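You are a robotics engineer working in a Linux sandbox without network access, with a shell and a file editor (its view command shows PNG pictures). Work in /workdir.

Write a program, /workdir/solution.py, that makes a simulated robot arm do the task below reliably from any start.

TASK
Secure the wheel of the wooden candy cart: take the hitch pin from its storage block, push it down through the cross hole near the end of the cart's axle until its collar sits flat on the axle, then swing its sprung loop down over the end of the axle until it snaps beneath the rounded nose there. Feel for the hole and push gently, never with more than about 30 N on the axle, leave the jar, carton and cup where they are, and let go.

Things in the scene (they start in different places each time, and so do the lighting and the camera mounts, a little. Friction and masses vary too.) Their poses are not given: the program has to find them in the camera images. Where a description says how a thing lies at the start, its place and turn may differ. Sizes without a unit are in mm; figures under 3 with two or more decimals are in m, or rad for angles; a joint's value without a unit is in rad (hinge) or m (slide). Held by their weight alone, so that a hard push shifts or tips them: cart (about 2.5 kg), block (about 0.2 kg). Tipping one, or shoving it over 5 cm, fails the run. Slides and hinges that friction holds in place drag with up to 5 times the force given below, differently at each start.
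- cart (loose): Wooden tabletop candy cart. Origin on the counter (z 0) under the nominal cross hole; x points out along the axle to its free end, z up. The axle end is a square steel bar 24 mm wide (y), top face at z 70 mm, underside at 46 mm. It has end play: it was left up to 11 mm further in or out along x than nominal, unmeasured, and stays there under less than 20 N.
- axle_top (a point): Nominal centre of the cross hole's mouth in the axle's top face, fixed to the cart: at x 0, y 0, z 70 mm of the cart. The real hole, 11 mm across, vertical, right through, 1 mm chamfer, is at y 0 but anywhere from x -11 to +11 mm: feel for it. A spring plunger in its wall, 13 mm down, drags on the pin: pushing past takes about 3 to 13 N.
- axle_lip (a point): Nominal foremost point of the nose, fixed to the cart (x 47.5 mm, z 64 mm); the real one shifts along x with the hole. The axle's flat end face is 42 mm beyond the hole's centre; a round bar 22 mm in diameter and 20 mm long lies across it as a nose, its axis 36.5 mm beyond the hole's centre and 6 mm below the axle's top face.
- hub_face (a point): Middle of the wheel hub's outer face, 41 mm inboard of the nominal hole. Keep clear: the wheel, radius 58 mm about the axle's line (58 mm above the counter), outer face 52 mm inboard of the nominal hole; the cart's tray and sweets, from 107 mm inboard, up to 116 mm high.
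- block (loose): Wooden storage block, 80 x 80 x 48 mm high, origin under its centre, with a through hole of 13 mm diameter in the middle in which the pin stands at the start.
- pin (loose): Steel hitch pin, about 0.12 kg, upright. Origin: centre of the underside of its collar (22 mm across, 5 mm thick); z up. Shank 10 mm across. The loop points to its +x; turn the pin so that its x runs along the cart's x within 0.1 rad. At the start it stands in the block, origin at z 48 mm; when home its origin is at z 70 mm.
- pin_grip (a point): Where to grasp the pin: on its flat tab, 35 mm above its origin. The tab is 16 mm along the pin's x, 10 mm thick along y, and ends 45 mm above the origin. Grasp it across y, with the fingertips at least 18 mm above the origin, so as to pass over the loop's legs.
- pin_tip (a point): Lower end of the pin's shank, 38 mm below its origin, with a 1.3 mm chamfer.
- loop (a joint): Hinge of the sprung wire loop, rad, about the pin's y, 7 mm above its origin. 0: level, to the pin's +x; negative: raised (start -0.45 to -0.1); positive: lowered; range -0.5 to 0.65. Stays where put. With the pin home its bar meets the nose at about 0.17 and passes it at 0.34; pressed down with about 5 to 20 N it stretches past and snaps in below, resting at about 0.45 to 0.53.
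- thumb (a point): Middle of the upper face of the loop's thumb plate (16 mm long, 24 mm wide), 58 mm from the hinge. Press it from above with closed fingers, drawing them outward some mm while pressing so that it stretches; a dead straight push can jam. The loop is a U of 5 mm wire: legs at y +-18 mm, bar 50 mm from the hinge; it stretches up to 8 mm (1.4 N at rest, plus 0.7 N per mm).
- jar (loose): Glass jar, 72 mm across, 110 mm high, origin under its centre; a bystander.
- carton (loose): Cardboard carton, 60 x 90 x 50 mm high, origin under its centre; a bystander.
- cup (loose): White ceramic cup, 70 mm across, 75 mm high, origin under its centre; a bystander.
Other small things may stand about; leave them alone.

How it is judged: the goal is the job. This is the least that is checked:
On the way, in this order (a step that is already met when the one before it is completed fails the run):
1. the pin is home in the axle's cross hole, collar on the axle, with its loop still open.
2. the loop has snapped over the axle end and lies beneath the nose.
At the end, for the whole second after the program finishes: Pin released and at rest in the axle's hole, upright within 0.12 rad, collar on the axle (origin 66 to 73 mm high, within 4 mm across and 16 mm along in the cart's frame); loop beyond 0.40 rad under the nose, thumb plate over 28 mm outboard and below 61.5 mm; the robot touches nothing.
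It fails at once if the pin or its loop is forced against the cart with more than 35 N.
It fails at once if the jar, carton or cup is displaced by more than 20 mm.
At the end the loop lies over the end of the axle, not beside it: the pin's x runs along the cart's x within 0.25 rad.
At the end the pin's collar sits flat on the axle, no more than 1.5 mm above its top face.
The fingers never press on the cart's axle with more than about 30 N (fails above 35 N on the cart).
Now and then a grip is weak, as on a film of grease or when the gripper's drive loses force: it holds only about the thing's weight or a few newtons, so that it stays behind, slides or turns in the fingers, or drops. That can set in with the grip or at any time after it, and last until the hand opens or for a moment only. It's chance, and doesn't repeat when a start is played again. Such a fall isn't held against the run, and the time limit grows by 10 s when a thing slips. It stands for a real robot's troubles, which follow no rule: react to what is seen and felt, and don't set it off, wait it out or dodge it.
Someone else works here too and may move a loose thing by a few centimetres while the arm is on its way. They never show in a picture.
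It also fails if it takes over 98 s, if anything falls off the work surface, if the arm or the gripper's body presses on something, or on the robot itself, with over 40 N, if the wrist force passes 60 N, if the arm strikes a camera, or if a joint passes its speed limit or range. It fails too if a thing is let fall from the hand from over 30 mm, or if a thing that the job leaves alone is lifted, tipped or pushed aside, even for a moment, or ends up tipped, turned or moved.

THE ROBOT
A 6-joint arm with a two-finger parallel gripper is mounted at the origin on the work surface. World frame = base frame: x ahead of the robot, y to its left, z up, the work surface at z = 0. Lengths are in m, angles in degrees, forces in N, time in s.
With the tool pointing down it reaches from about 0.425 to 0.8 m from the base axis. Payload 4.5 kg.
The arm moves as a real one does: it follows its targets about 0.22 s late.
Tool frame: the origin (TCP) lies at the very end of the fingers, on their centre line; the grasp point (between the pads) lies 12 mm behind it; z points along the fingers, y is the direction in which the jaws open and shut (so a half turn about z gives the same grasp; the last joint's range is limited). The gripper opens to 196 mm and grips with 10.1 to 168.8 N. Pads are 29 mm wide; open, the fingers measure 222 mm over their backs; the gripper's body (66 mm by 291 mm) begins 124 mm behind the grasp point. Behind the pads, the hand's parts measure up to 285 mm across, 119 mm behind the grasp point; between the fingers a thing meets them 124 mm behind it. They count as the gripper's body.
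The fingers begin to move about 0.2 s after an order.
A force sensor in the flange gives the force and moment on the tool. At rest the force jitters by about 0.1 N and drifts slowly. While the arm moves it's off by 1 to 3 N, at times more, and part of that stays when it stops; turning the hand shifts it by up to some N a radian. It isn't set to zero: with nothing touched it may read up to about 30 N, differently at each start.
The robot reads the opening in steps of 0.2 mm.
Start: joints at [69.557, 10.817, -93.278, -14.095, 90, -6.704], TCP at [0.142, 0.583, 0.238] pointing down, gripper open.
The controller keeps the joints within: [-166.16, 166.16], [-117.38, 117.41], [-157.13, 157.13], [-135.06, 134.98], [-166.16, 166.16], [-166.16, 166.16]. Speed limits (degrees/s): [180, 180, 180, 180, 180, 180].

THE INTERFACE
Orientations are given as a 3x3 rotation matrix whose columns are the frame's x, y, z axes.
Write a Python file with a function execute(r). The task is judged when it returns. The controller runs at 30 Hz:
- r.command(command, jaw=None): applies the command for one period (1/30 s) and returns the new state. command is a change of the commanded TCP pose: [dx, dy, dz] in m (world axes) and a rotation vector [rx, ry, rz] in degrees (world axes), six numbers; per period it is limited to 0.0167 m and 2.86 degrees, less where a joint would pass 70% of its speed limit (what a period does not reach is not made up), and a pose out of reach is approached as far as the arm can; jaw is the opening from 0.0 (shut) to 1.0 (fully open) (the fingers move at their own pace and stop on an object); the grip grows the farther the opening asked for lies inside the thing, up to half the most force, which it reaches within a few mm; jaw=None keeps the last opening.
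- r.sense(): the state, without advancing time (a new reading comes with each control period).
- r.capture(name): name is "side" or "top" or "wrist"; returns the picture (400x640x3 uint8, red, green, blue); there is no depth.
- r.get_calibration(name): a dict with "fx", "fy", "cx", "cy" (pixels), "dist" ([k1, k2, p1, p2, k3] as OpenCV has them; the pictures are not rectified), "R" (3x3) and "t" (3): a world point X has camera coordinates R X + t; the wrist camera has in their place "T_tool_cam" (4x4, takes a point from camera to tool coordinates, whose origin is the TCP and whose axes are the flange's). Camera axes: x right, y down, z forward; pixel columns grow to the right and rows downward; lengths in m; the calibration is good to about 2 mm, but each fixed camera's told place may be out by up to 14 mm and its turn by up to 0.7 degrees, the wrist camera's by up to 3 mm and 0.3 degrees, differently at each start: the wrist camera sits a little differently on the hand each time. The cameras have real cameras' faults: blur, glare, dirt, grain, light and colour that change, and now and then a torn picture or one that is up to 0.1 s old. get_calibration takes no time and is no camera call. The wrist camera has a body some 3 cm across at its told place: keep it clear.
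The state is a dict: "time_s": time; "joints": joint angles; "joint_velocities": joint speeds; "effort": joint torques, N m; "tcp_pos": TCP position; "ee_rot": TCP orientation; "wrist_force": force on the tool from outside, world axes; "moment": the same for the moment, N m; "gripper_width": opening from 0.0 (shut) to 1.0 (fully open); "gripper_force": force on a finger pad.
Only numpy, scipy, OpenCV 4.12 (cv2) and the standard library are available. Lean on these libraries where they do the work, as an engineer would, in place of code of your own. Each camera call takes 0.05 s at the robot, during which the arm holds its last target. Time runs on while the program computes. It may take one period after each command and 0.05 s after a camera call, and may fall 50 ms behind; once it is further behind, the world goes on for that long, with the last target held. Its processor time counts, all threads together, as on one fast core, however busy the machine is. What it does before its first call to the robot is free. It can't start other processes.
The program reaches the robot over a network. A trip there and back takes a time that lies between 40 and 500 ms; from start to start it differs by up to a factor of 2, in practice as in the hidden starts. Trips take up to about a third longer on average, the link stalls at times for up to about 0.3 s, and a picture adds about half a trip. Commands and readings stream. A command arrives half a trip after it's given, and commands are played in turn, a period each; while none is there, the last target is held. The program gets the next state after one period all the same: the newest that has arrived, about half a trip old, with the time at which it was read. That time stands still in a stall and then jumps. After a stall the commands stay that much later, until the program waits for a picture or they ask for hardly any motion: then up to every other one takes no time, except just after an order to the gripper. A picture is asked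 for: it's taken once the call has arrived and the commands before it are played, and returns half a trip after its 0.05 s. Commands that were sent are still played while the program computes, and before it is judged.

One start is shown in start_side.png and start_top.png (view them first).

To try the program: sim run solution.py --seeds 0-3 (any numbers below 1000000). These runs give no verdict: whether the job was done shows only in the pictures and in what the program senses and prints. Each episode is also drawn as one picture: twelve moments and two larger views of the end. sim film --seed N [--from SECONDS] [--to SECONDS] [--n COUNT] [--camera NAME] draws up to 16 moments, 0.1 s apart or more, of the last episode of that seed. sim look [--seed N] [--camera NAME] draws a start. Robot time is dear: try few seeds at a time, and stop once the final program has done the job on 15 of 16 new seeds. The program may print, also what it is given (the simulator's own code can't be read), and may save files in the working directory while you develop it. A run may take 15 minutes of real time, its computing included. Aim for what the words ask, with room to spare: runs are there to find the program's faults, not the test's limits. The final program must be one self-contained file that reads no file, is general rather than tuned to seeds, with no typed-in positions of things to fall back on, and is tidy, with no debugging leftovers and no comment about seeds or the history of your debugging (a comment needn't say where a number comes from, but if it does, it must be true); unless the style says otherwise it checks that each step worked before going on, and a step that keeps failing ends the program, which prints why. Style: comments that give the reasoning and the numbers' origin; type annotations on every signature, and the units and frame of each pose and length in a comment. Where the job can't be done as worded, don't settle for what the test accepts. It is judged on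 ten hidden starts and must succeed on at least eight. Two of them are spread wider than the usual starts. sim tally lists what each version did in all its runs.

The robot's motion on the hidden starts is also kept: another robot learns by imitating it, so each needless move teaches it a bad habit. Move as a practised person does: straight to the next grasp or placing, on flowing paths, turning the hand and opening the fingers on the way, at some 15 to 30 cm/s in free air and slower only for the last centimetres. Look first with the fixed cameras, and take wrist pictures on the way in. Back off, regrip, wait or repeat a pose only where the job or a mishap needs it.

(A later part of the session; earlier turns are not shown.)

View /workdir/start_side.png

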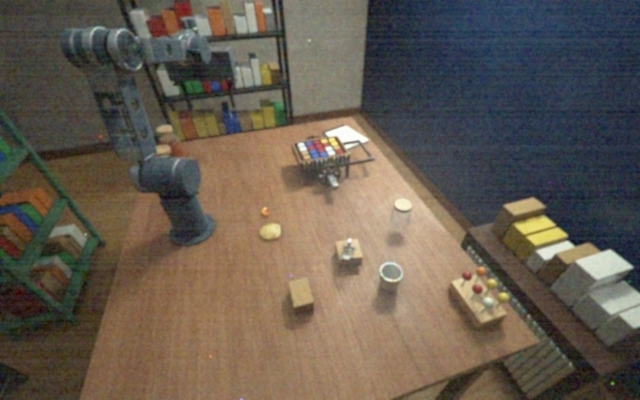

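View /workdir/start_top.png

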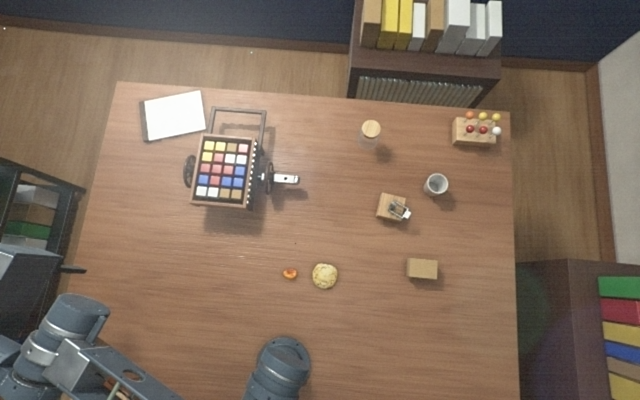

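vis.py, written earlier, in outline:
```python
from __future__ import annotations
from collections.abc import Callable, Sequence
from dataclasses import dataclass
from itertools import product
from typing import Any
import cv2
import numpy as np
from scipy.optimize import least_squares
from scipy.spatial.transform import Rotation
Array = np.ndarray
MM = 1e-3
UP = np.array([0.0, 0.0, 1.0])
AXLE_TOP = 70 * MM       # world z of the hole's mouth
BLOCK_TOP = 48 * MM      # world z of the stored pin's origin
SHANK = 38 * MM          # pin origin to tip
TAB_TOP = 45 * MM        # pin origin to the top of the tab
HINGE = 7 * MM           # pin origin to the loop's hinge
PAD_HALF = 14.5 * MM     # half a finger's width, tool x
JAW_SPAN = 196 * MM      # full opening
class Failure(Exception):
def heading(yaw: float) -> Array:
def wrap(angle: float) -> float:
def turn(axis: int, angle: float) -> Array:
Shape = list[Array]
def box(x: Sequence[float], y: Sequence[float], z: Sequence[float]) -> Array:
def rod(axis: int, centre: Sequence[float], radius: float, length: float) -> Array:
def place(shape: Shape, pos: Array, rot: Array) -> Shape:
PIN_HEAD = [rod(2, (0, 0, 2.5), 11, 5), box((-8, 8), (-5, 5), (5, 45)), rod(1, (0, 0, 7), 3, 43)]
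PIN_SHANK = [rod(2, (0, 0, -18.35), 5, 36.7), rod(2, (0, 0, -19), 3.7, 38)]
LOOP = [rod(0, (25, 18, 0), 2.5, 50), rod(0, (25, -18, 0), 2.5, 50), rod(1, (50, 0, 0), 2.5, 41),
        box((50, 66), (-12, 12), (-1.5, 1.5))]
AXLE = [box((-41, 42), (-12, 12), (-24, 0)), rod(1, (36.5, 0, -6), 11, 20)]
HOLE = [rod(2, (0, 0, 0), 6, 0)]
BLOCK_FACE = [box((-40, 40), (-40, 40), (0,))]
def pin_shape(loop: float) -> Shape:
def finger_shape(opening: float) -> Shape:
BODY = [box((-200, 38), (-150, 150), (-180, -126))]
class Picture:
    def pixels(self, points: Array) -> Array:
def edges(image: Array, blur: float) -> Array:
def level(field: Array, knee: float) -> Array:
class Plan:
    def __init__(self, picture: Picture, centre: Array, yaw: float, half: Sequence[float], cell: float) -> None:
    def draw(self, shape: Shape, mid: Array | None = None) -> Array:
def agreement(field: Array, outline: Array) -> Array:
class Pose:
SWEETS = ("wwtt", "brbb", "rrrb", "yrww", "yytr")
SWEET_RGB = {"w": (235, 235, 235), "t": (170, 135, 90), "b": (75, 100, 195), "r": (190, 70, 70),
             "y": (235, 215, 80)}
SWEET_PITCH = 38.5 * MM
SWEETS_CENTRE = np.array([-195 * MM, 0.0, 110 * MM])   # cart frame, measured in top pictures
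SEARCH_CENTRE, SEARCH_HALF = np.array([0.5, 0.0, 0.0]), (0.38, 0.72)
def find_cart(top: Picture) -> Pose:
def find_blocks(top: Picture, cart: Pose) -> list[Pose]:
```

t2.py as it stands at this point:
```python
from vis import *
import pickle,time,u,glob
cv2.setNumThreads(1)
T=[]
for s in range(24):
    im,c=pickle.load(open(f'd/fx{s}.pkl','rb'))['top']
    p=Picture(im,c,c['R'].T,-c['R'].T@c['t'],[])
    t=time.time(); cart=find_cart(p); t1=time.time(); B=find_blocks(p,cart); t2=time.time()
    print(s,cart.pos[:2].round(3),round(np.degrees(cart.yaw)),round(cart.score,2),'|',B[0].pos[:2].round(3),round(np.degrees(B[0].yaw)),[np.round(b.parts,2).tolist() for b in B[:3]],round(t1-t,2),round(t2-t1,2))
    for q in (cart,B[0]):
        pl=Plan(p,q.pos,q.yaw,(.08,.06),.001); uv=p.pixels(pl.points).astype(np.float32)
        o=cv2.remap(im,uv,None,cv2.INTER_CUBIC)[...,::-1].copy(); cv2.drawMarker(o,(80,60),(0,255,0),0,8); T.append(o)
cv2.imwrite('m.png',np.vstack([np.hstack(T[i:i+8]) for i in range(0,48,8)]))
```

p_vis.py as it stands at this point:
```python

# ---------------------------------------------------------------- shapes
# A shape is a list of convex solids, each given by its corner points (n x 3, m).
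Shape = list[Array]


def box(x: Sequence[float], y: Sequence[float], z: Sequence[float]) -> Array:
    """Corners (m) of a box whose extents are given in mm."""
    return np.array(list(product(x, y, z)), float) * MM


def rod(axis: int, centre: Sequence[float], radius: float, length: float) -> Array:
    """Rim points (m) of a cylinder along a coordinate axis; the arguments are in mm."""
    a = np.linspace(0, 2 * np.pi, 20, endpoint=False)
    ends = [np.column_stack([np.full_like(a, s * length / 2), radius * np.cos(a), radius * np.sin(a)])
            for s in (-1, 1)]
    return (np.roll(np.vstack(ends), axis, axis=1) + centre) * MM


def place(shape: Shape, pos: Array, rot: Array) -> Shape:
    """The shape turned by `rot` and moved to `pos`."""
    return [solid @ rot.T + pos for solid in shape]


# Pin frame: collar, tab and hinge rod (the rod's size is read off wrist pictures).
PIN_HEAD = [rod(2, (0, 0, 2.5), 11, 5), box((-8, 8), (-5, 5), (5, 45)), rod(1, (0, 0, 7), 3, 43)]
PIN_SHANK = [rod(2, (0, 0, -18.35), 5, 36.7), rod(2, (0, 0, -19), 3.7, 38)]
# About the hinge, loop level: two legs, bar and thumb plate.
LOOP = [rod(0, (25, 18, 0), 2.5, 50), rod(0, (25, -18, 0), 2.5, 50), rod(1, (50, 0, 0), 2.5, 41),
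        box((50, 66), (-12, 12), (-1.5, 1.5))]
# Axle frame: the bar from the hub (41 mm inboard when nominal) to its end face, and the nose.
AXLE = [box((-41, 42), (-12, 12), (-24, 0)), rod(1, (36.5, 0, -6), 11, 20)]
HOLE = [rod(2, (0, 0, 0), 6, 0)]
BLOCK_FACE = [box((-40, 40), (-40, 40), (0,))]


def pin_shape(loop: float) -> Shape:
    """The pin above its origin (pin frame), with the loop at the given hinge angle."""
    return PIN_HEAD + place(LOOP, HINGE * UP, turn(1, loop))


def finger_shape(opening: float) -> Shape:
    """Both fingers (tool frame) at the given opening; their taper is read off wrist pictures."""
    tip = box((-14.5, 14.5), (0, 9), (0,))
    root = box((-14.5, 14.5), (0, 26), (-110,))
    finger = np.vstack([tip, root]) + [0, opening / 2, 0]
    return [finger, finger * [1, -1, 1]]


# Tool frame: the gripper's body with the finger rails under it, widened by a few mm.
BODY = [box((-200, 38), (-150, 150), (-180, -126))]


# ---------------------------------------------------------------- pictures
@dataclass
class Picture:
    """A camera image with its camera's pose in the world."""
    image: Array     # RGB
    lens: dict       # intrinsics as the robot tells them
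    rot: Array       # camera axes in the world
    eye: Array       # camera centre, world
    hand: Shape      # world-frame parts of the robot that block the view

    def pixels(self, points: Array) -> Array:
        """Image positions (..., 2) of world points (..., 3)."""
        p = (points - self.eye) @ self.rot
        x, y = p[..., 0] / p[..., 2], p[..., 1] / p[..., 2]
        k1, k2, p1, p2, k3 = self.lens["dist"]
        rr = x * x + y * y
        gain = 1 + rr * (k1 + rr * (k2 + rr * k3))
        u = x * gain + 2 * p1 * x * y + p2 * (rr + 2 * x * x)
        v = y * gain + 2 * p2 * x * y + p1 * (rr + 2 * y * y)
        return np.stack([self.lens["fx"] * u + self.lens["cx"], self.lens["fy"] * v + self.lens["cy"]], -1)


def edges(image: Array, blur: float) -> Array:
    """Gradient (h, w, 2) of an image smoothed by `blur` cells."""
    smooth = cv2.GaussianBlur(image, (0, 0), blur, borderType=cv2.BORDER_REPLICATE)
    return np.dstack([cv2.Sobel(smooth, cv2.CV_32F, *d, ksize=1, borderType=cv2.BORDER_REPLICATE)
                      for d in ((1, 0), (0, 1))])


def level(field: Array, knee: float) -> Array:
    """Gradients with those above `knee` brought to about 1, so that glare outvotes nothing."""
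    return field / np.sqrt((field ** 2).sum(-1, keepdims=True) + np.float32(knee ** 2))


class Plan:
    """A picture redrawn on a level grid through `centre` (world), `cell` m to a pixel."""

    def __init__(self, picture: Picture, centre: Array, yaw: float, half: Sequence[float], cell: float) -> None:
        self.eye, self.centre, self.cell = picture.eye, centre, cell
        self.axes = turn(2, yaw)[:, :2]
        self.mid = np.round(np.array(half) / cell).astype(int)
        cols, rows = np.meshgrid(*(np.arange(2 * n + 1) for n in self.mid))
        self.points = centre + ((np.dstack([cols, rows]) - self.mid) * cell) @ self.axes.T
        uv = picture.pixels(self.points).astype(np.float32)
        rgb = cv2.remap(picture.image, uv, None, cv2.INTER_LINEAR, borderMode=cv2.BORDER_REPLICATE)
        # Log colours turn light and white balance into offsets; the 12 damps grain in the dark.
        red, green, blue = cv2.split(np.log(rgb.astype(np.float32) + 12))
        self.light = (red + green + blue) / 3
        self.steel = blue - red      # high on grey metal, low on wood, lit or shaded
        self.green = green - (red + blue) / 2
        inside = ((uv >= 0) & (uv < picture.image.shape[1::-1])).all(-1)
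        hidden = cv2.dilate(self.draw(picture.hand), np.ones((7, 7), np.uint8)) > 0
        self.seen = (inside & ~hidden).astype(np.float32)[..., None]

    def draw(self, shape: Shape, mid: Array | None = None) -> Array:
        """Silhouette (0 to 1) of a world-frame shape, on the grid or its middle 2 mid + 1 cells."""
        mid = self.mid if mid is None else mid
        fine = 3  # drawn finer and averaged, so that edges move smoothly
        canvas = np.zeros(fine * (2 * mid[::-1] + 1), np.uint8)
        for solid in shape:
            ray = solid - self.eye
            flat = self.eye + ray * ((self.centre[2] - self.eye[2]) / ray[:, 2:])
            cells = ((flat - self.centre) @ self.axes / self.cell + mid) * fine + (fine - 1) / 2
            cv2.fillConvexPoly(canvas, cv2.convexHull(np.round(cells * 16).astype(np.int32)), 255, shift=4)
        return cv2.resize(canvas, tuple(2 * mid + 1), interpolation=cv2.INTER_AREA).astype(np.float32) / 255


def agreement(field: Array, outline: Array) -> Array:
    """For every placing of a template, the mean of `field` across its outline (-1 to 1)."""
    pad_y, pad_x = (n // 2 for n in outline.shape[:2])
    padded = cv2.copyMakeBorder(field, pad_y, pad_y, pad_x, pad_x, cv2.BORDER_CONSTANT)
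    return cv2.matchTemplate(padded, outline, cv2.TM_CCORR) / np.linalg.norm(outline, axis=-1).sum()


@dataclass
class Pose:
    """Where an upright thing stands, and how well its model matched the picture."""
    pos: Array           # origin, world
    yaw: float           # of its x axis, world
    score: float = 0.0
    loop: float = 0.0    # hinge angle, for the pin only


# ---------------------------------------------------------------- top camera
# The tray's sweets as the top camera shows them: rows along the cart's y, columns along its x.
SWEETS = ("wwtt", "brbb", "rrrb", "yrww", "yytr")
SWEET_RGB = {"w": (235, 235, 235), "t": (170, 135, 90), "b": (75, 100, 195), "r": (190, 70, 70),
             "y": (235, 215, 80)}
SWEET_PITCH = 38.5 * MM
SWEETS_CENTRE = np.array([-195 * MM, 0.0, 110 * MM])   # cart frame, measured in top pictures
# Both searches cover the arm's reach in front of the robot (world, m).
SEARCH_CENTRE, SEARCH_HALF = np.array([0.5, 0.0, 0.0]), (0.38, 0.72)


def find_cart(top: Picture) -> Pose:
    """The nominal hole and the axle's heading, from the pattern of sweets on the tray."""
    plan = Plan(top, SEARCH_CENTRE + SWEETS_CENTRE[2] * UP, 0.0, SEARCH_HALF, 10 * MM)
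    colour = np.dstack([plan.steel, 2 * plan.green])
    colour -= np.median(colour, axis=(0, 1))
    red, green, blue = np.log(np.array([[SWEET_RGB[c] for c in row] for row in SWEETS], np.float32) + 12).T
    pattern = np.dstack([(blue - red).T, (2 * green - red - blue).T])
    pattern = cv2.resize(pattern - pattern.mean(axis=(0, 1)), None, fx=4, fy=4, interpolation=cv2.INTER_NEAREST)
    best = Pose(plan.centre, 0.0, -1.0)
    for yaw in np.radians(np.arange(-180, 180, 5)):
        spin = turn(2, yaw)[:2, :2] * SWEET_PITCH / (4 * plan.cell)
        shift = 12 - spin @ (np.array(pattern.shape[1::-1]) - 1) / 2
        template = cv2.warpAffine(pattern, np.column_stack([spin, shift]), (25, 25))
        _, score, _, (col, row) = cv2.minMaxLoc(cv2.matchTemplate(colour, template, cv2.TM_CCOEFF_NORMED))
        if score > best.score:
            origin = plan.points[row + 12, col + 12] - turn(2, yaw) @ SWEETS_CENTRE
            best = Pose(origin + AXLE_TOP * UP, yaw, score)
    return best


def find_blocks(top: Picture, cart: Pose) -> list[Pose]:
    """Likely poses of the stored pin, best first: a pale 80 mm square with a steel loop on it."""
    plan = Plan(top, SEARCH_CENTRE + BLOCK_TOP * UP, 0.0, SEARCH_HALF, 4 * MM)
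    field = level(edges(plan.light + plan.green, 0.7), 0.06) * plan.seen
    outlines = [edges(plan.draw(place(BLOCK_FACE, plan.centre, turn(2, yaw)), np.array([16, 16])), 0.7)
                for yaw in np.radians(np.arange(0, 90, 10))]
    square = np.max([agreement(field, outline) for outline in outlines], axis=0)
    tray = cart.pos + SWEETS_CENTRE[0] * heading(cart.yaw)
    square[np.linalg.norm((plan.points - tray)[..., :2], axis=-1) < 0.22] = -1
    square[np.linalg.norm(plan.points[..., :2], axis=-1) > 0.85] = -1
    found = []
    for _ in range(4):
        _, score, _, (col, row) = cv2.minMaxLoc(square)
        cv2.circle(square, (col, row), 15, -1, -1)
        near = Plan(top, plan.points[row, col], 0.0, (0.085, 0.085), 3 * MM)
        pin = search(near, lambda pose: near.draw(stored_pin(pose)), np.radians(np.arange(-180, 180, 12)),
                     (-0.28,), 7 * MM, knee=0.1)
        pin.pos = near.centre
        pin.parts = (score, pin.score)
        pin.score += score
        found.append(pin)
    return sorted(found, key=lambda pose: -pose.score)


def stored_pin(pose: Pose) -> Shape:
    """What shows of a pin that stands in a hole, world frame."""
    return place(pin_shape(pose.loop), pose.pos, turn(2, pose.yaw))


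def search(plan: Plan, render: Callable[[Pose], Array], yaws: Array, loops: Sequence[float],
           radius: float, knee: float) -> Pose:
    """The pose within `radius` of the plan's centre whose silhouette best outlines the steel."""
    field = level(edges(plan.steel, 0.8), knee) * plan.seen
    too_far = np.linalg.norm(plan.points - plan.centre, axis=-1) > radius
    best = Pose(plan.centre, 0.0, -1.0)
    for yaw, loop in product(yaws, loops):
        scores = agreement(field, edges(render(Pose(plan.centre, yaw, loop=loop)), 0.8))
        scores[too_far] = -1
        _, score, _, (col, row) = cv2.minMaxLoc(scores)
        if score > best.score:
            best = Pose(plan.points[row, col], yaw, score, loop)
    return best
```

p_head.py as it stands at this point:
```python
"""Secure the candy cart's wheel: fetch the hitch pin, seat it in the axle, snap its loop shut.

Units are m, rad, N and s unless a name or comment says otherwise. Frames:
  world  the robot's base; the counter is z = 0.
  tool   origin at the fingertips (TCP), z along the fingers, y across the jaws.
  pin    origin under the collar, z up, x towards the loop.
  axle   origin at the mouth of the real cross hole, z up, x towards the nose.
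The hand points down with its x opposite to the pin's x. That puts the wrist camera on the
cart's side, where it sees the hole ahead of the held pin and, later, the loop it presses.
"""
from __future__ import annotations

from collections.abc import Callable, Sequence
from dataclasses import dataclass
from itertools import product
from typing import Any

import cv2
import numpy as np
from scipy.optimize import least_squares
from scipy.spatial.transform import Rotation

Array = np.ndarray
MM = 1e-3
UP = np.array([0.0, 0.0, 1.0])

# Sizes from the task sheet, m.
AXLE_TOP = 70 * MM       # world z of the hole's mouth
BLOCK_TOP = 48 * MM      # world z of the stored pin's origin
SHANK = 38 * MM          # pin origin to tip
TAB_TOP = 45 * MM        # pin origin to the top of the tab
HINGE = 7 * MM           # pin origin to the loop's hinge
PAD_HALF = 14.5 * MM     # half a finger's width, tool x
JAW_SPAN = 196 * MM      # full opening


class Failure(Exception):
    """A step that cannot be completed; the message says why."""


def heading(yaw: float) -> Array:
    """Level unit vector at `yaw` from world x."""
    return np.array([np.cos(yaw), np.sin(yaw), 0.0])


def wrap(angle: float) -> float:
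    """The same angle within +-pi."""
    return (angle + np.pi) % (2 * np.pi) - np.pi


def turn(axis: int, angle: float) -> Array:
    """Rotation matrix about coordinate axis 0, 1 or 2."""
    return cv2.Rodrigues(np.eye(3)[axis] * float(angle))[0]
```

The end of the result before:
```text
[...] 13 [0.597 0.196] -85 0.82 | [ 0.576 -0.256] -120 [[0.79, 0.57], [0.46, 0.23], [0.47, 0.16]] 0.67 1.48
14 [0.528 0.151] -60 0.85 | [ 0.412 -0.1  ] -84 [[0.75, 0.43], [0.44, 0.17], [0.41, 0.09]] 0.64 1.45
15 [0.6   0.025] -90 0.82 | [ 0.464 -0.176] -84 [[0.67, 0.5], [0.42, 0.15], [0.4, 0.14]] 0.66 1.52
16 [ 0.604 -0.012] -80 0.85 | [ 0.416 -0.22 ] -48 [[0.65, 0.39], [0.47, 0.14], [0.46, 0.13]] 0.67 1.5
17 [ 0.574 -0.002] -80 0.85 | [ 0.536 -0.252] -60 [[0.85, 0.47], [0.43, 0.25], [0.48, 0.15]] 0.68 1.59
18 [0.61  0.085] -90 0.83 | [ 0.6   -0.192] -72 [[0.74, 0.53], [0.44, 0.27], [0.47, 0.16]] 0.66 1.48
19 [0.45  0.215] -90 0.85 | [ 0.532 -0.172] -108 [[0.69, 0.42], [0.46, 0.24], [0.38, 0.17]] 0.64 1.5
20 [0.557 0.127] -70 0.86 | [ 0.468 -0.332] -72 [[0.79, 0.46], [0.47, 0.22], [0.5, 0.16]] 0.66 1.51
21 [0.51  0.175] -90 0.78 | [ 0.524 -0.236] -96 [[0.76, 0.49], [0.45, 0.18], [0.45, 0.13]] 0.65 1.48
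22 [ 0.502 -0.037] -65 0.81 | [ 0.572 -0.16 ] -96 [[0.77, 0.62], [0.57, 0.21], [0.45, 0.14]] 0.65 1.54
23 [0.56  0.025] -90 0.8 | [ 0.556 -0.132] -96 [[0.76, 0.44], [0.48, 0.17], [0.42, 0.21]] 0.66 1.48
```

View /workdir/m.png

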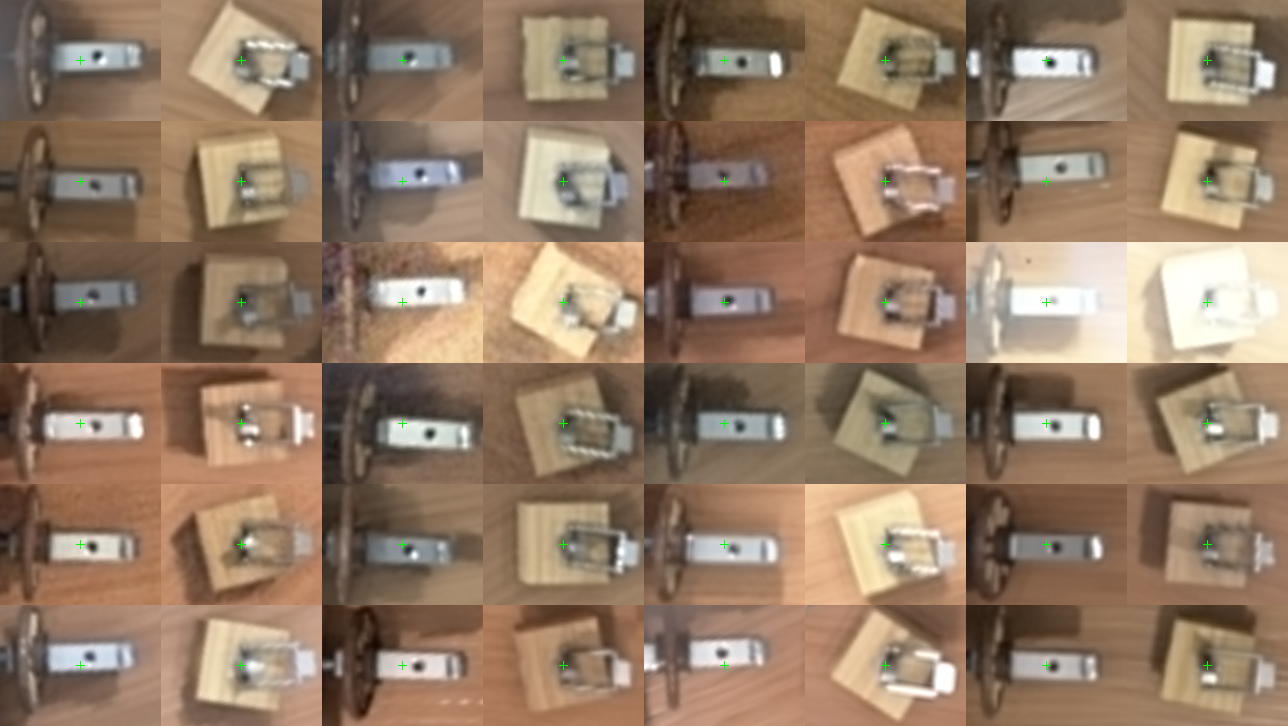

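```bash
cd /workdir; cat > t3.py <<'E'
from vis import *
import pickle,time,cProfile,pstats,timeit
cv2.setNumThreads(1)
im,c=pickle.load(open(f'd/fx0.pkl','rb'))['top']
p=Picture(im,c,c['R'].T,-c['R'].T@c['t'],[])
cProfile.run('cart=find_cart(p);find_blocks(p,cart)','/tmp/p');pstats.Stats('/tmp/p').sort_stats('tottime').print_stats(8)
import scipy.fft as F
a=np.random.rand(128,128).astype(np.float32);b=np.random.rand(57,57).astype(np.float32)
T=lambda f:print(timeit.timeit(f,number=50)/50*1000)
T(lambda:cv2.matchTemplate(a,b,cv2.TM_CCORR));T(lambda:F.fft2(a.astype(np.complex64)));T(lambda:cv2.dft(a));T(lambda:cv2.GaussianBlur(a,(0,0),.8));T(lambda:np.log(a));T(lambda:cv2.filter2D(a,-1,b))
T(lambda:sum(range(100000)))
print([l for l in cv2.getBuildInformation().split('\n') if 'Baseline' in l or 'Dispatch' in l or 'IPP' in l])
E
python3 t3.py
```

```text
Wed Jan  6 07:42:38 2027    /tmp/p

         16485 function calls in 2.280 seconds

   Ordered by: internal time
   List reduced from 119 to 8 due to restriction <8>

   ncalls  tottime  percall  cumtime  percall filename:lineno(function)
      201    2.083    0.010    2.083    0.010 {matchTemplate}
      135    0.023    0.000    0.042    0.000 /workdir/vis.py:162(draw)
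      279    0.018    0.000    0.018    0.000 {method 'reduce' of 'numpy.ufunc' objects}
        6    0.018    0.003    0.048    0.008 /workdir/vis.py:145(__init__)
        6    0.016    0.003    0.018    0.003 /workdir/vis.py:118(pixels)
      343    0.015    0.000    0.015    0.000 {Rodrigues}
      249    0.009    0.000    0.009    0.000 /workdir/vis.py:74(place)


0.18711115999849426
0.20865943999979208
0.08648241999935635
0.05099726000025839
0.013438680000490422
8.197361659999842
1.7131306400005997
['    Baseline:                    SSE SSE2 SSE3', '    Dispatched code generation:  SSE4_1 SSE4_2 AVX FP16 AVX2 AVX512_SKX', '    Intel IPP:                   2022.1.0 [2022.1.0]', '    Intel IPP IW:                sources (2022.1.0)']
```

```bash
cd /workdir; python3 - <<'E'
s=open('p_vis.py').read()
s=s.replace('''    padded = cv2.copyMakeBorder(field, pad_y, pad_y, pad_x, pad_x, cv2.BORDER_CONSTANT)
    return cv2.matchTemplate(padded, outline, cv2.TM_CCORR) / np.linalg.norm(outline, axis=-1).sum()
''','''    padded = cv2.copyMakeBorder(field, pad_y, pad_y, pad_x, pad_x, cv2.BORDER_CONSTANT)
    # Channel by channel, because OpenCV's one-channel correlation is many times faster.
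    total = sum(cv2.matchTemplate(a, b, cv2.TM_CCORR) for a, b in zip(cv2.split(padded), cv2.split(outline)))
    return total / np.linalg.norm(outline, axis=-1).sum()
''')
s=s.replace('''        _, score, _, (col, row) = cv2.minMaxLoc(cv2.matchTemplate(colour, template, cv2.TM_CCOEFF_NORMED))
''','''        _, score, _, (col, row) = cv2.minMaxLoc(agreement(colour, template))
''').replace("plan.points[row + 12, col + 12]","plan.points[row, col]").replace("-195 * MM","-205 * MM")
s=s.replace("    colour -= np.median(colour, axis=(0, 1))\n","    colour = level(colour - np.median(colour, axis=(0, 1)), 0.3)\n")
s=s.replace("from scipy","from scipy")
s+='''

def refine(plan: Plan, render: Callable[[Array], Array], start: Sequence[float], steps: Sequence[float],
           channel: Array | None = None) -> tuple[Array, float]:
    """Parameters near `start` whose silhouette best explains the edges, and the match (-1 to 1).

    `steps` holds the change of each parameter that moves the outline by about half a cell.
    """
    observed = edges(plan.steel if channel is None else channel, 0.8) * plan.seen

    def outline(x: Array) -> Array:
        return edges(render(start + x * steps), 1.0) * plan.seen

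    x = np.zeros(len(steps))
    first = outline(x)
    contrast = max((observed * first).sum() / ((first ** 2).sum() + 1e-6), 0.02)
    near = cv2.dilate(np.abs(first).sum(-1), np.ones((5, 5), np.uint8)) > 0.02

    def residual(x: Array) -> Array:
        # The small pull to the start settles parameters that the picture leaves open.
        return np.append((outline(x) - observed / contrast)[near], 0.02 * x)

    x = least_squares(residual, x, lambda x: approx_fprime(x - 0.0, residual, 1.0), method="lm", max_nfev=8).x
    last = outline(x)
    score = (level(observed, 0.08) * last).sum() / (np.linalg.norm(last, axis=-1).sum() + 1e-6)
    return start + x * steps, float(score)


def find_pin(picture: Picture, guess: Pose, radius: float, swing: float) -> Pose:
    """The standing pin within `radius` and `swing` (rad) of the guess, from the wrist camera."""
    wide = Plan(picture, guess.pos, guess.yaw, (radius + 0.08, radius + 0.08), 2 * MM)
    yaws = guess.yaw + np.arange(-swing, swing + 0.01, 0.1)
    rough = search(wide, lambda pose: wide.draw(stored_pin(pose), np.array([42, 42])), yaws, (-0.15, -0.4), radius, 0.1)
    close = Plan(picture, rough.pos + 0.03 * heading(rough.yaw), rough.yaw, (0.06, 0.04), MM)

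    def pose(p: Array) -> Pose:
        return Pose(np.array([p[0], p[1], guess.pos[2]]), p[2], loop=p[3])

    best, score = refine(close, lambda p: close.draw(stored_pin(pose(p))),
                         [*rough.pos[:2], rough.yaw, rough.loop], [0.5 * MM, 0.5 * MM, 0.015, 0.04])
    return replace(pose(best), score=score)


def draw_axle(plan: Plan, pose: Pose, mid: Array | None = None) -> Array:
    """Silhouette of the axle's end with its hole left open."""
    bar, hole = (place(shape, pose.pos, turn(2, pose.yaw)) for shape in (AXLE, HOLE))
    return plan.draw(bar, mid) - plan.draw(hole, mid)


def find_hole(picture: Picture, guess: Pose, radius: float, swing: float) -> Pose:
    """The real hole's mouth and the axle's heading near the guess, from the wrist camera."""
    wide = Plan(picture, guess.pos, guess.yaw, (radius + 0.06, radius + 0.04), 1.5 * MM)
    yaws = guess.yaw + np.arange(-swing, swing + 0.01, 0.07)
    rough = search(wide, lambda pose: draw_axle(wide, pose, np.array([36, 24])), yaws, (0.0,), radius, 0.1)
    close = Plan(picture, rough.pos + 0.016 * heading(rough.yaw), rough.yaw, (0.04, 0.024), 0.8 * MM)

    def pose(p: Array) -> Pose:
        return Pose(np.array([p[0], p[1], AXLE_TOP]), p[2])

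    best, score = refine(close, lambda p: draw_axle(close, pose(p)),
                         [*rough.pos[:2], rough.yaw], [0.4 * MM, 0.4 * MM, 0.012])
    return replace(pose(best), score=score)
'''
open('p_vis.py','w').write(s)
s=open('p_head.py').read()
s=s.replace("import dataclass","import dataclass, replace").replace("import least_squares","import approx_fprime, least_squares")
open('p_head.py','w').write(s)
E
cat p_head.py p_vis.py > vis.py; python3 t2.py | cut -c1-130
cat > dv.py <<'E'
from vis import *
import pickle,time
cv2.setNumThreads(1)
np.set_printoptions(precision=4,suppress=True,linewidth=160)
def wp(im,st,c,off=np.zeros(3)):
    R=st['ee_rot'];T=c['T_tool_cam']
    return Picture(im,c,R@T[:3,:3],st['tcp_pos']+R@(T[:3,3]+off),place(finger_shape(st['gripper_width']*.196)+BODY,st['tcp_pos'],R))
def over(p,shapes,ctr,h=70,k=4,w=None):
    w=w or h
    u,v=np.round(p.pixels(ctr)).astype(int)
    M=np.array([[k,0,k*(w-u)],[0,k,k*(h-v)]],float)
    o=cv2.warpAffine(p.image[...,::-1].copy(),M,(2*w*k,2*h*k),flags=cv2.INTER_CUBIC)
    for sh,col in zip(shapes,[(0,255,0),(0,0,255),(255,0,0)]):
        for s in sh:
            q=p.pixels(s)*k+M[:,2]; cv2.polylines(o,[cv2.convexHull(np.round(q).astype(np.int32))],True,col,1)
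    return o
def grid(T,n):
    T=T+[0*T[0]]*(-len(T)%n); return np.vstack([np.hstack(T[i:i+n]) for i in range(0,len(T),n)])
E
cat > t4.py <<'E'
from dv import *
P=pickle.load(open('d/w3.pkl','rb'));T=[]
for i in range(8):
    p=wp(*P[i]);t=time.time()
    if i in(0,1,6,7):
        q=find_hole(p,Pose(np.array([.5185,.1515,.07]),np.radians(-70)),.05,.21); sh=place(AXLE+HOLE,q.pos,turn(2,q.yaw))
    else:
        q=find_pin(p,Pose(np.array([.5,-.27,.048]),np.radians(-132)),.05,.4); sh=stored_pin(q)
    print(q,time.time()-t); T.append(over(p,[sh,p.hand],q.pos+.02*heading(q.yaw),80,3))
cv2.imwrite('m.png',grid(T,4))
E
python3 t4.py
```

View /workdir/m.png

```text
0 [0.48  0.115] -90 0.66 | [ 0.6   -0.132] -108 [[0.84, 0.49], [0.48, 0.25], [0.46, 0.15]] 0.06 1.3
1 [0.558 0.242] -55 0.69 | [ 0.38  -0.176] -84 [[0.81, 0.43], [0.49, 0.24], [0.47, 0.18]] 0.05 1.3
2 [0.52  0.085] -90 0.61 | [ 0.468 -0.1  ] -120 [[0.77, 0.42], [0.51, 0.25], [0.54, 0.15]] 0.05 1.28
3 [0.52  0.147] -70 0.69 | [ 0.508 -0.264] -132 [[0.84, 0.42], [0.49, 0.21], [0.48, 0.15]] 0.05 1.27
4 [0.62  0.075] -90 0.75 | [ 0.476 -0.292] -108 [[0.78, 0.35], [0.43, 0.17], [0.44, 0.12]] 0.06 1.3
5 [0.566 0.038] -80 0.66 | [ 0.492 -0.348] -132 [[0.88, 0.36], [0.47, 0.25], [0.51, 0.14]] 0.05 1.26
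6 [0.523 0.152] -75 0.72 | [ 0.56  -0.188] -84 [[0.75, 0.59], [0.58, 0.1], [0.44, 0.16]] 0.05 1.25
7 [0.446 0.048] -80 0.76 | [ 0.488 -0.184] -96 [[0.83, 0.36], [0.5, 0.2], [0.5, 0.17]] 0.05 1.25
8 [0.437 0.034] -65 0.76 | [ 0.588 -0.248] -96 [[0.79, 0.46], [0.52, 0.2], [0.55, 0.17]] 0.05 1.27
9 [0.633 0.062] -60 0.65 | [ 0.656 -0.268] -108 [[0.82, 0.45], [0.52, 0.22], [0.51, 0.16]] 0.05 1.25
10 [ 0.538 -0.034] -85 0.72 | [ 0.448 -0.164] -72 [[0.87, 0.44], [0.47, 0.24], [0.54, 0.1]] 0.05 1.22
11 [ 0.42  -0.025] -90 0.54 | [ 0.536 -0.264] -108 [[0.58, 0.15], [0.46, 0.1], [0.44, 0.07]] 0.05 1.26
12 [0.568 0.056] -85 0.7 | [ 0.42  -0.164] -96 [[0.69, 0.52], [0.64, 0.13], [0.45, 0.24]] 0.05 1.25
13 [0.598 0.186] -85 0.67 | [ 0.576 -0.256] -120 [[0.79, 0.57], [0.46, 0.23], [0.47, 0.16]] 0.05 1.23
14 [0.532 0.142] -60 0.71 | [ 0.412 -0.1  ] -84 [[0.75, 0.43], [0.44, 0.17], [0.41, 0.09]] 0.05 1.22
15 [0.6   0.015] -90 0.76 | [ 0.464 -0.176] -84 [[0.67, 0.5], [0.42, 0.15], [0.4, 0.14]] 0.05 1.25
16 [ 0.623 -0.018] -75 0.74 | [ 0.416 -0.22 ] -48 [[0.65, 0.39], [0.47, 0.14], [0.46, 0.13]] 0.05 1.25
17 [ 0.593 -0.008] -75 0.75 | [ 0.536 -0.252] -60 [[0.85, 0.47], [0.43, 0.25], [0.48, 0.15]] 0.05 1.26
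18 [0.61  0.085] -90 0.7 | [ 0.6   -0.192] -72 [[0.74, 0.53], [0.44, 0.27], [0.47, 0.16]] 0.05 1.22
19 [0.45  0.215] -90 0.73 | [ 0.532 -0.172] -108 [[0.69, 0.42], [0.46, 0.24], [0.38, 0.17]] 0.05 1.27
20 [0.56  0.117] -70 0.78 | [ 0.468 -0.332] -72 [[0.79, 0.46], [0.47, 0.22], [0.5, 0.16]] 0.05 1.28
21 [0.51  0.165] -90 0.72 | [ 0.524 -0.236] -96 [[0.76, 0.49], [0.45, 0.18], [0.45, 0.13]] 0.05 1.23
22 [ 0.507 -0.046] -65 0.72 | [ 0.572 -0.16 ] -96 [[0.77, 0.62], [0.57, 0.21], [0.45, 0.14]] 0.05 1.22
23 [0.55  0.015] -90 0.74 | [ 0.556 -0.132] -96 [[0.76, 0.44], [0.48, 0.17], [0.42, 0.21]] 0.05 1.25
Pose(pos=array([0.5176, 0.1617, 0.07  ]), yaw=np.float64(-1.2122959656520358), score=0.8290210366249084, loop=0.0) 0.04658198356628418
Pose(pos=array([0.505 , 0.1826, 0.07  ]), yaw=np.float64(-1.2044496833779414), score=0.8355928063392639, loop=0.0) 0.04324150085449219
Pose(pos=array([ 0.5042, -0.2575,  0.048 ]), yaw=np.float64(-2.2001347259290447), score=0.7978935837745667, loop=np.float64(-0.29364083690242665)) 0.08972740173339844
Pose(pos=array([ 0.5042, -0.2573,  0.048 ]), yaw=np.float64(-2.2032112324204998), score=0.7757687568664551, loop=np.float64(-0.18449573979726147)) 0.07898950576782227
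Pose(pos=array([ 0.5065, -0.2566,  0.048 ]), yaw=np.float64(-2.2044215687869264), score=0.7791807651519775, loop=np.float64(-0.34611147701416967)) 0.07121944427490234
Pose(pos=array([ 0.5061, -0.2562,  0.048 ]), yaw=np.float64(-2.199875298599181), score=0.8006621599197388, loop=np.float64(-0.335777510227511)) 0.07450985908508301
Pose(pos=array([0.5048, 0.1867, 0.07  ]), yaw=np.float64(-1.1916373375850626), score=0.7634555101394653, loop=0.0) 0.04504799842834473
Pose(pos=array([0.5048, 0.1878, 0.07  ]), yaw=np.float64(-1.2188244188925308), score=0.8170144557952881, loop=0.0) 0.04265546798706055
```

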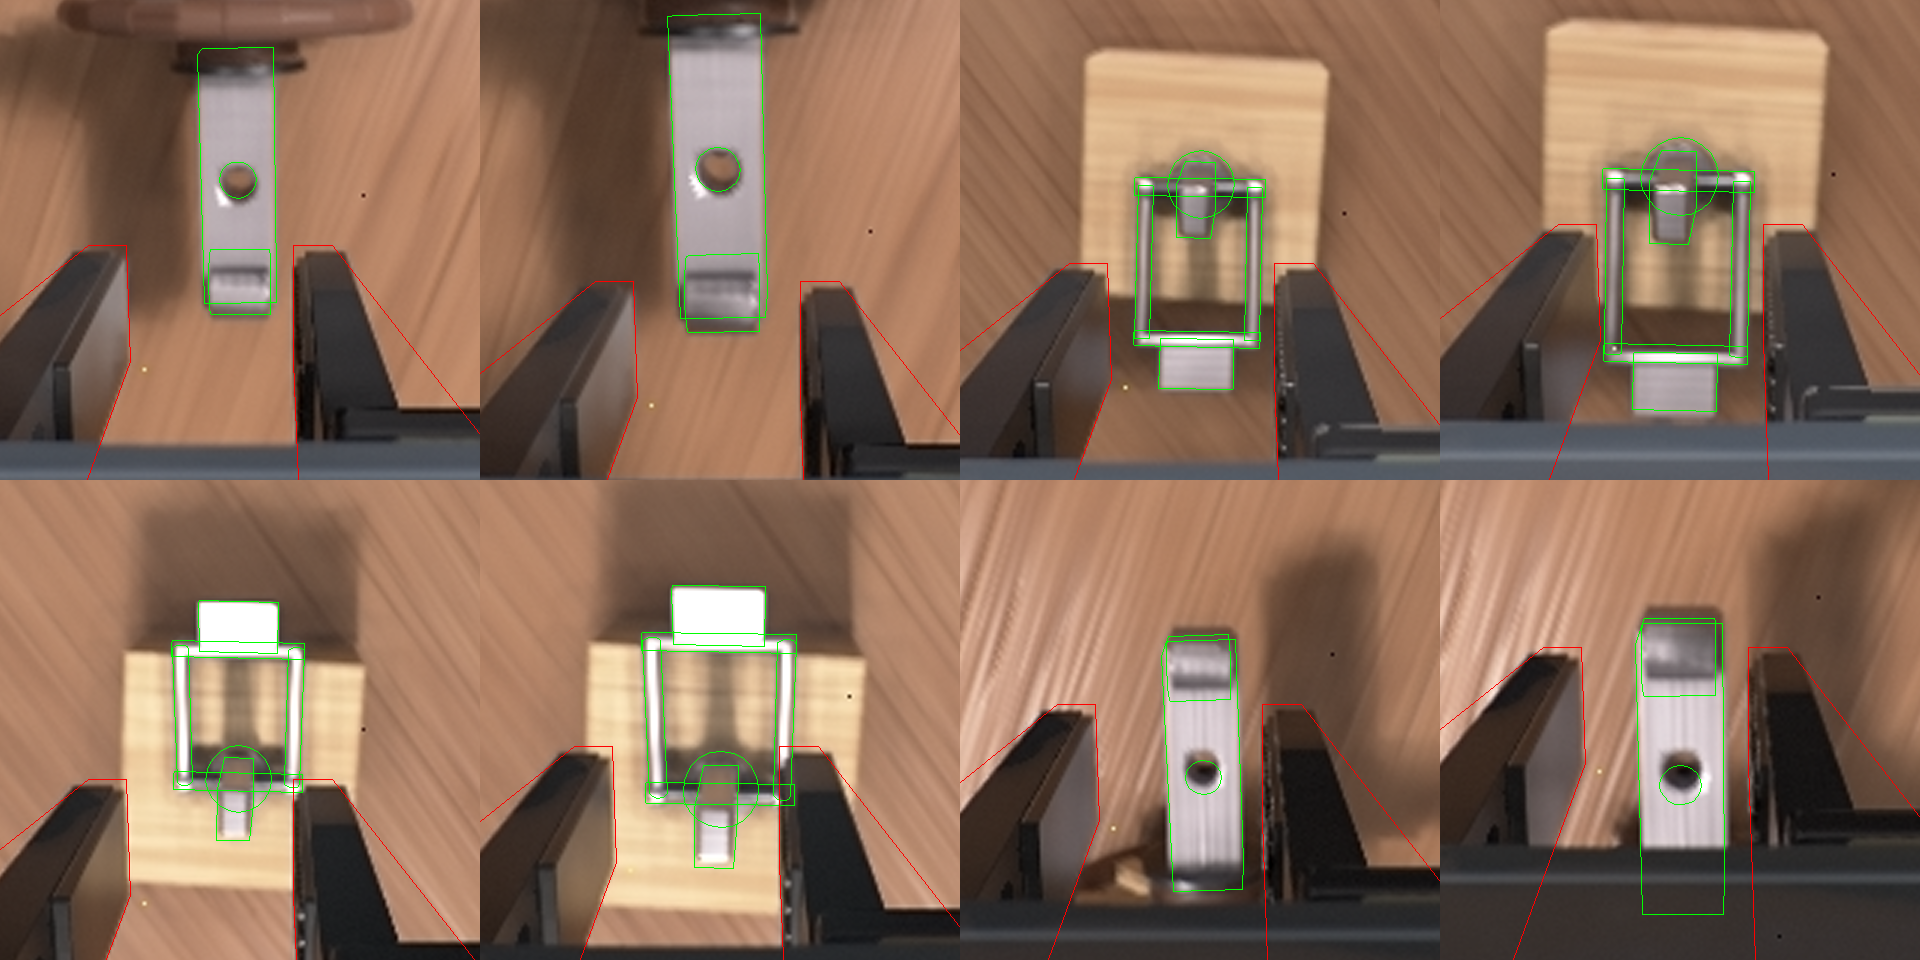

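```bash
cd /workdir; python3 - <<'E'
s=open('p_vis.py').read()
s=s.replace("BODY = [box((-200, 38), (-150, 150), (-180, -126))]","BODY = [box((-200, 31), (-150, 150), (-136,))]")
s=s.replace("(0.085, 0.085), 3 * MM)","(0.09, 0.09), 3 * MM)").replace("near.draw(stored_pin(pose)), np","near.draw(stored_pin(pose), np.array([27, 27])), np")
s=s.replace("box((-41, 42), (-12, 12), (-24, 0))","box((-70, 42), (-12, 12), (-24, 0))")
open('p_vis.py','w').write(s)
E
cat > p_arm.py <<'E'


# ---------------------------------------------------------------- the arm
PERIOD = 1 / 30
ACCELERATION = 0.7           # m/s^2
INNER_REACH = 0.44           # m from the base axis; long paths bend round it
WRIST_RANGE = np.radians(162)  # 4 degrees inside the last joint's limit


class Arm:
    """The robot with its hand pointing down; keeps the commanded pose (world frame)."""

    def __init__(self, robot: Any) -> None:
        self.robot = robot
        self.state = robot.sense()
        self.pos = np.array(self.state["tcp_pos"])          # commanded TCP
        self.rot = np.array(self.state["ee_rot"])           # commanded tool axes
        self.speed = 0.0
        self.lens = robot.get_calibration("wrist")
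        self.camera_shift = np.zeros(3)                     # correction of the told mount, tool frame
        self.zero = np.zeros(3)

    @property
    def force(self) -> Array:
        """Force on the hand since the last tare, world axes."""
        return self.state["wrist_force"] - self.zero

    @property
    def opening(self) -> float:
        """Gap between the pads, m."""
        return self.state["gripper_width"] * JAW_SPAN

    def step(self, pos: Array, rot: Array | None = None, opening: float | None = None) -> None:
        """Command this TCP pose (and jaw opening) for one period."""
        rot = self.rot if rot is None else rot
        spin = Rotation.from_matrix(rot @ self.rot.T).as_rotvec(degrees=True)
        jaw = None if opening is None else opening / JAW_SPAN
        self.state = self.robot.command([*(pos - self.pos), *spin], jaw=jaw)
        self.pos, self.rot = np.array(pos), rot

    def hold(self, seconds: float, opening: float | None = None) -> None:
        for _ in range(round(seconds / PERIOD)):
            self.step(self.pos, opening=opening)
        self.speed = 0.0

    def settle(self) -> None:
        """Wait until the lagging arm has caught up with its target."""
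        for _ in range(30):
            if np.abs(self.state["joint_velocities"]).max() < 1.0 and np.linalg.norm(self.state["tcp_pos"] - self.pos) < 2 * MM:
                break
            self.step(self.pos)
        self.speed = 0.0

    def glide(self, points: Sequence[Array], rot: Array | None = None, speed: float = 0.25,
              end_speed: float = 0.0, opening: float | None = None) -> None:
        """Follow the Bezier curve from here through control `points`, turning to `rot` on the way."""
        controls = np.array([self.pos, *points])
        path = BPoly(controls[:, None], [0, 1])(np.linspace(0, 1, 100))
        along = np.append(0, np.cumsum(np.linalg.norm(np.diff(path, axis=0), axis=1)))
        length = along[-1] + 1e-9
        first = self.rot
        spin = Rotation.from_matrix((first if rot is None else rot) @ first.T).as_rotvec()
        speed = min(speed, 0.8 * length / (np.linalg.norm(spin) + 1e-9))  # keeps the turn under 1.2 rad/s
        done = 0.0
        while done < length:
            braking = np.sqrt(end_speed ** 2 + 2 * ACCELERATION * (length - done))
            self.speed = min(self.speed + ACCELERATION * PERIOD, speed, braking)
            done = min(done + self.speed * PERIOD, length)
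            share = (done / length) ** 2 * (3 - 2 * done / length)
            self.step(np.array([np.interp(done, along, c) for c in path.T]),
                      Rotation.from_rotvec(spin * share).as_matrix() @ first, opening)
        self.speed = end_speed

    def look(self) -> Picture:
        image = self.robot.capture("wrist")
        self.state = self.robot.sense()
        pos, rot, mount = self.state["tcp_pos"], self.state["ee_rot"], self.lens["T_tool_cam"]
        return Picture(image, self.lens, rot @ mount[:3, :3], pos + rot @ (mount[:3, 3] + self.camera_shift),
                       place(finger_shape(self.opening) + BODY, pos, rot))

    def look_down(self) -> Picture:
        lens = self.robot.get_calibration("top")
        return Picture(self.robot.capture("top"), lens, lens["R"].T, -lens["R"].T @ lens["t"], [])


def hand_for(yaw: float) -> Array:
    """Tool axes (world) for a pin whose x points along `yaw`: hand down, tool x the other way."""
    return turn(2, yaw) @ np.diag([-1.0, 1.0, -1.0])
E
sed -i 's/^from scipy.optimize/from scipy.interpolate import BPoly\nfrom scipy.optimize/' p_head.py
cat > p_log.py <<'E'

import pickle, time
np.set_printoptions(precision=4,suppress=True,linewidth=160)
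class Rec:
    def __init__(s,r): s.r=r; s.log=[]; s.pics=[]; s.cmd=r.sense()['tcp_pos'].copy()
    def command(s,c,jaw=None):
        st=s.r.command(c,jaw=jaw); s.cmd=s.cmd+np.array(c[:3]); s.log.append((st,s.cmd,jaw)); return st
    def sense(s): return s.r.sense()
    def get_calibration(s,n): return s.r.get_calibration(n)
    def capture(s,n):
        im=s.r.capture(n); s.pics.append((im,s.r.sense(),s.r.get_calibration(n),n)); return im
_run=execute
def execute(r):
    rec=Rec(r)
    try: _run(rec)
    finally:
        tag='%.6f'%abs(r.get_calibration('top')['t'][0]); print('TAG',tag)
        pickle.dump((rec.log,rec.pics),open(f'd/tag_{tag}.pkl','wb'))
E
cat > p_exp.py <<'E'
def execute(r):
    a=Arm(r); top=a.look_down(); cart=find_cart(top); pin=find_blocks(top,cart)[0]; print(cart,pin,r.sense()['time_s'])
    goal=pin.pos+0.10*UP; mid=(a.pos+goal)/2; mid[:2]*=0.52/np.linalg.norm(mid[:2]); mid[2]=.22
    a.glide([mid,goal],hand_for(pin.yaw),.3,opening=.05); a.settle()
    pin=find_pin(a.look(),pin,.05,.4); print(pin)
    a.glide([pin.pos+.06*UP],hand_for(pin.yaw)); a.settle()
    pin=find_pin(a.look(),pin,.01,.1); print(pin)
    a.glide([pin.pos+.023*UP],hand_for(pin.yaw),.1); a.settle(); a.look()
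    a.hold(1,0.); a.look()
    a.glide([a.pos+.11*UP]); a.settle(); a.look()
    goal=cart.pos+.045*heading(cart.yaw)+.115*UP
    a.glide([(goal+a.pos)/2],hand_for(cart.yaw)); a.look()
    a.glide([goal],hand_for(cart.yaw)); a.settle()
    h=find_hole(a.look(),cart,.05,.21); print(h)
    a.glide([h.pos+.008*heading(h.yaw)+.089*UP],hand_for(h.yaw)); a.settle(); print(find_hole(a.look(),h,.01,.07))
    a.glide([h.pos+.065*UP]); a.settle(); a.look(); a.hold(.3); a.zero=a.state['wrist_force']
    while a.pos[2]>.088 and a.force[2]<16:
        a.step(a.pos-UP*PERIOD*(.004 if a.pos[2]>.125 or a.pos[2]<.097 else .01))
    a.hold(.6); a.look(); a.hold(.7,.04); a.glide([a.pos+.04*UP]); a.settle(); a.look()
    a.glide([h.pos+.066*heading(h.yaw)+.05*UP],opening=0.); a.hold(.6); a.look()
E
cat > run.sh <<'E'
#!/bin/bash
# usage: run.sh program seeds
sim run $1 --seeds $2 > out.txt 2>&1
python3 - <<'P'
import re,os
seed=None
for l in open('out.txt'):
    m=re.match(r'seed (\d+):',l)
    if m: seed=m[1]
    m=re.search(r'TAG (\S+)',l)
    if m: os.replace(f'd/tag_{m[1]}.pkl',f'd/s{seed}.pkl')
    else: print(l.rstrip().replace('np.float64','').replace("peaks (forces smoothed over 0.04 s; joint_speed as a share of its limit)","peaks"))
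P
E
chmod +x run.sh; cat p_head.py p_vis.py p_arm.py p_exp.py p_log.py > exp.py; cat p_head.py p_vis.py p_arm.py > vis.py; ./run.sh exp.py 0-1
```

```text
seed 0: ran (20.54 s, 0.12 s of it while the program computed)
  peaks: {'wrist_N': 25.48, 'joint_speed': 0.22}
  printed:
    Pose(pos=array([0.48 , 0.115, 0.07 ]), yaw=(-1.5707963267948966), score=0.6640458703041077, loop=0.0) Pose(pos=array([ 0.6  , -0.132,  0.048]), yaw=(-1.8849555921538759), score=1.325057178735733, loop=-0.28) 0.2417
    Pose(pos=array([ 0.5896, -0.1365,  0.048 ]), yaw=(-1.860176424147998), score=0.6856475472450256, loop=(-0.24013509179223985))
    Pose(pos=array([ 0.5895, -0.1363,  0.048 ]), yaw=(-1.8610838349661436), score=0.6918169856071472, loop=(-0.1733537870648273))
    Pose(pos=array([0.4646, 0.1061, 0.07  ]), yaw=(-1.5736922015101429), score=0.7983357310295105, loop=0.0)
    Pose(pos=array([0.4653, 0.1048, 0.07  ]), yaw=(-1.5598475875463007), score=0.8130275011062622, loop=0.0)
seed 1: ran (27.07 s, 0.07 s of it while the program computed)
  peaks: {'wrist_N': 23.13, 'joint_speed': 0.31}
  printed:
    Pose(pos=array([0.5576, 0.2421, 0.07  ]), yaw=(-0.9599310885968813), score=0.6926069259643555, loop=0.0) Pose(pos=array([ 0.38 , -0.176,  0.048]), yaw=(-1.4660765716752369), score=1.2400338053703308, loop=-0.28) 0.2083
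    Pose(pos=array([ 0.3875, -0.2009,  0.048 ]), yaw=(-1.3942283897334633), score=0.811754047870636, loop=(-0.1609572935796118))
    Pose(pos=array([ 0.3877, -0.2004,  0.048 ]), yaw=(-1.40992781515698), score=0.8215638399124146, loop=(-0.11306994554162302))
    Pose(pos=array([0.5629, 0.2221, 0.07  ]), yaw=(-0.9699018868024332), score=0.8245791792869568, loop=0.0)
    Pose(pos=array([0.5623, 0.2234, 0.07  ]), yaw=(-0.9635576805802494), score=0.8268046379089355, loop=0.0)
seed 0 drawn, picture: /workdir/pics/film_28_0.png
seed 1 drawn, picture: /workdir/pics/film_28_1.png
2 run
```

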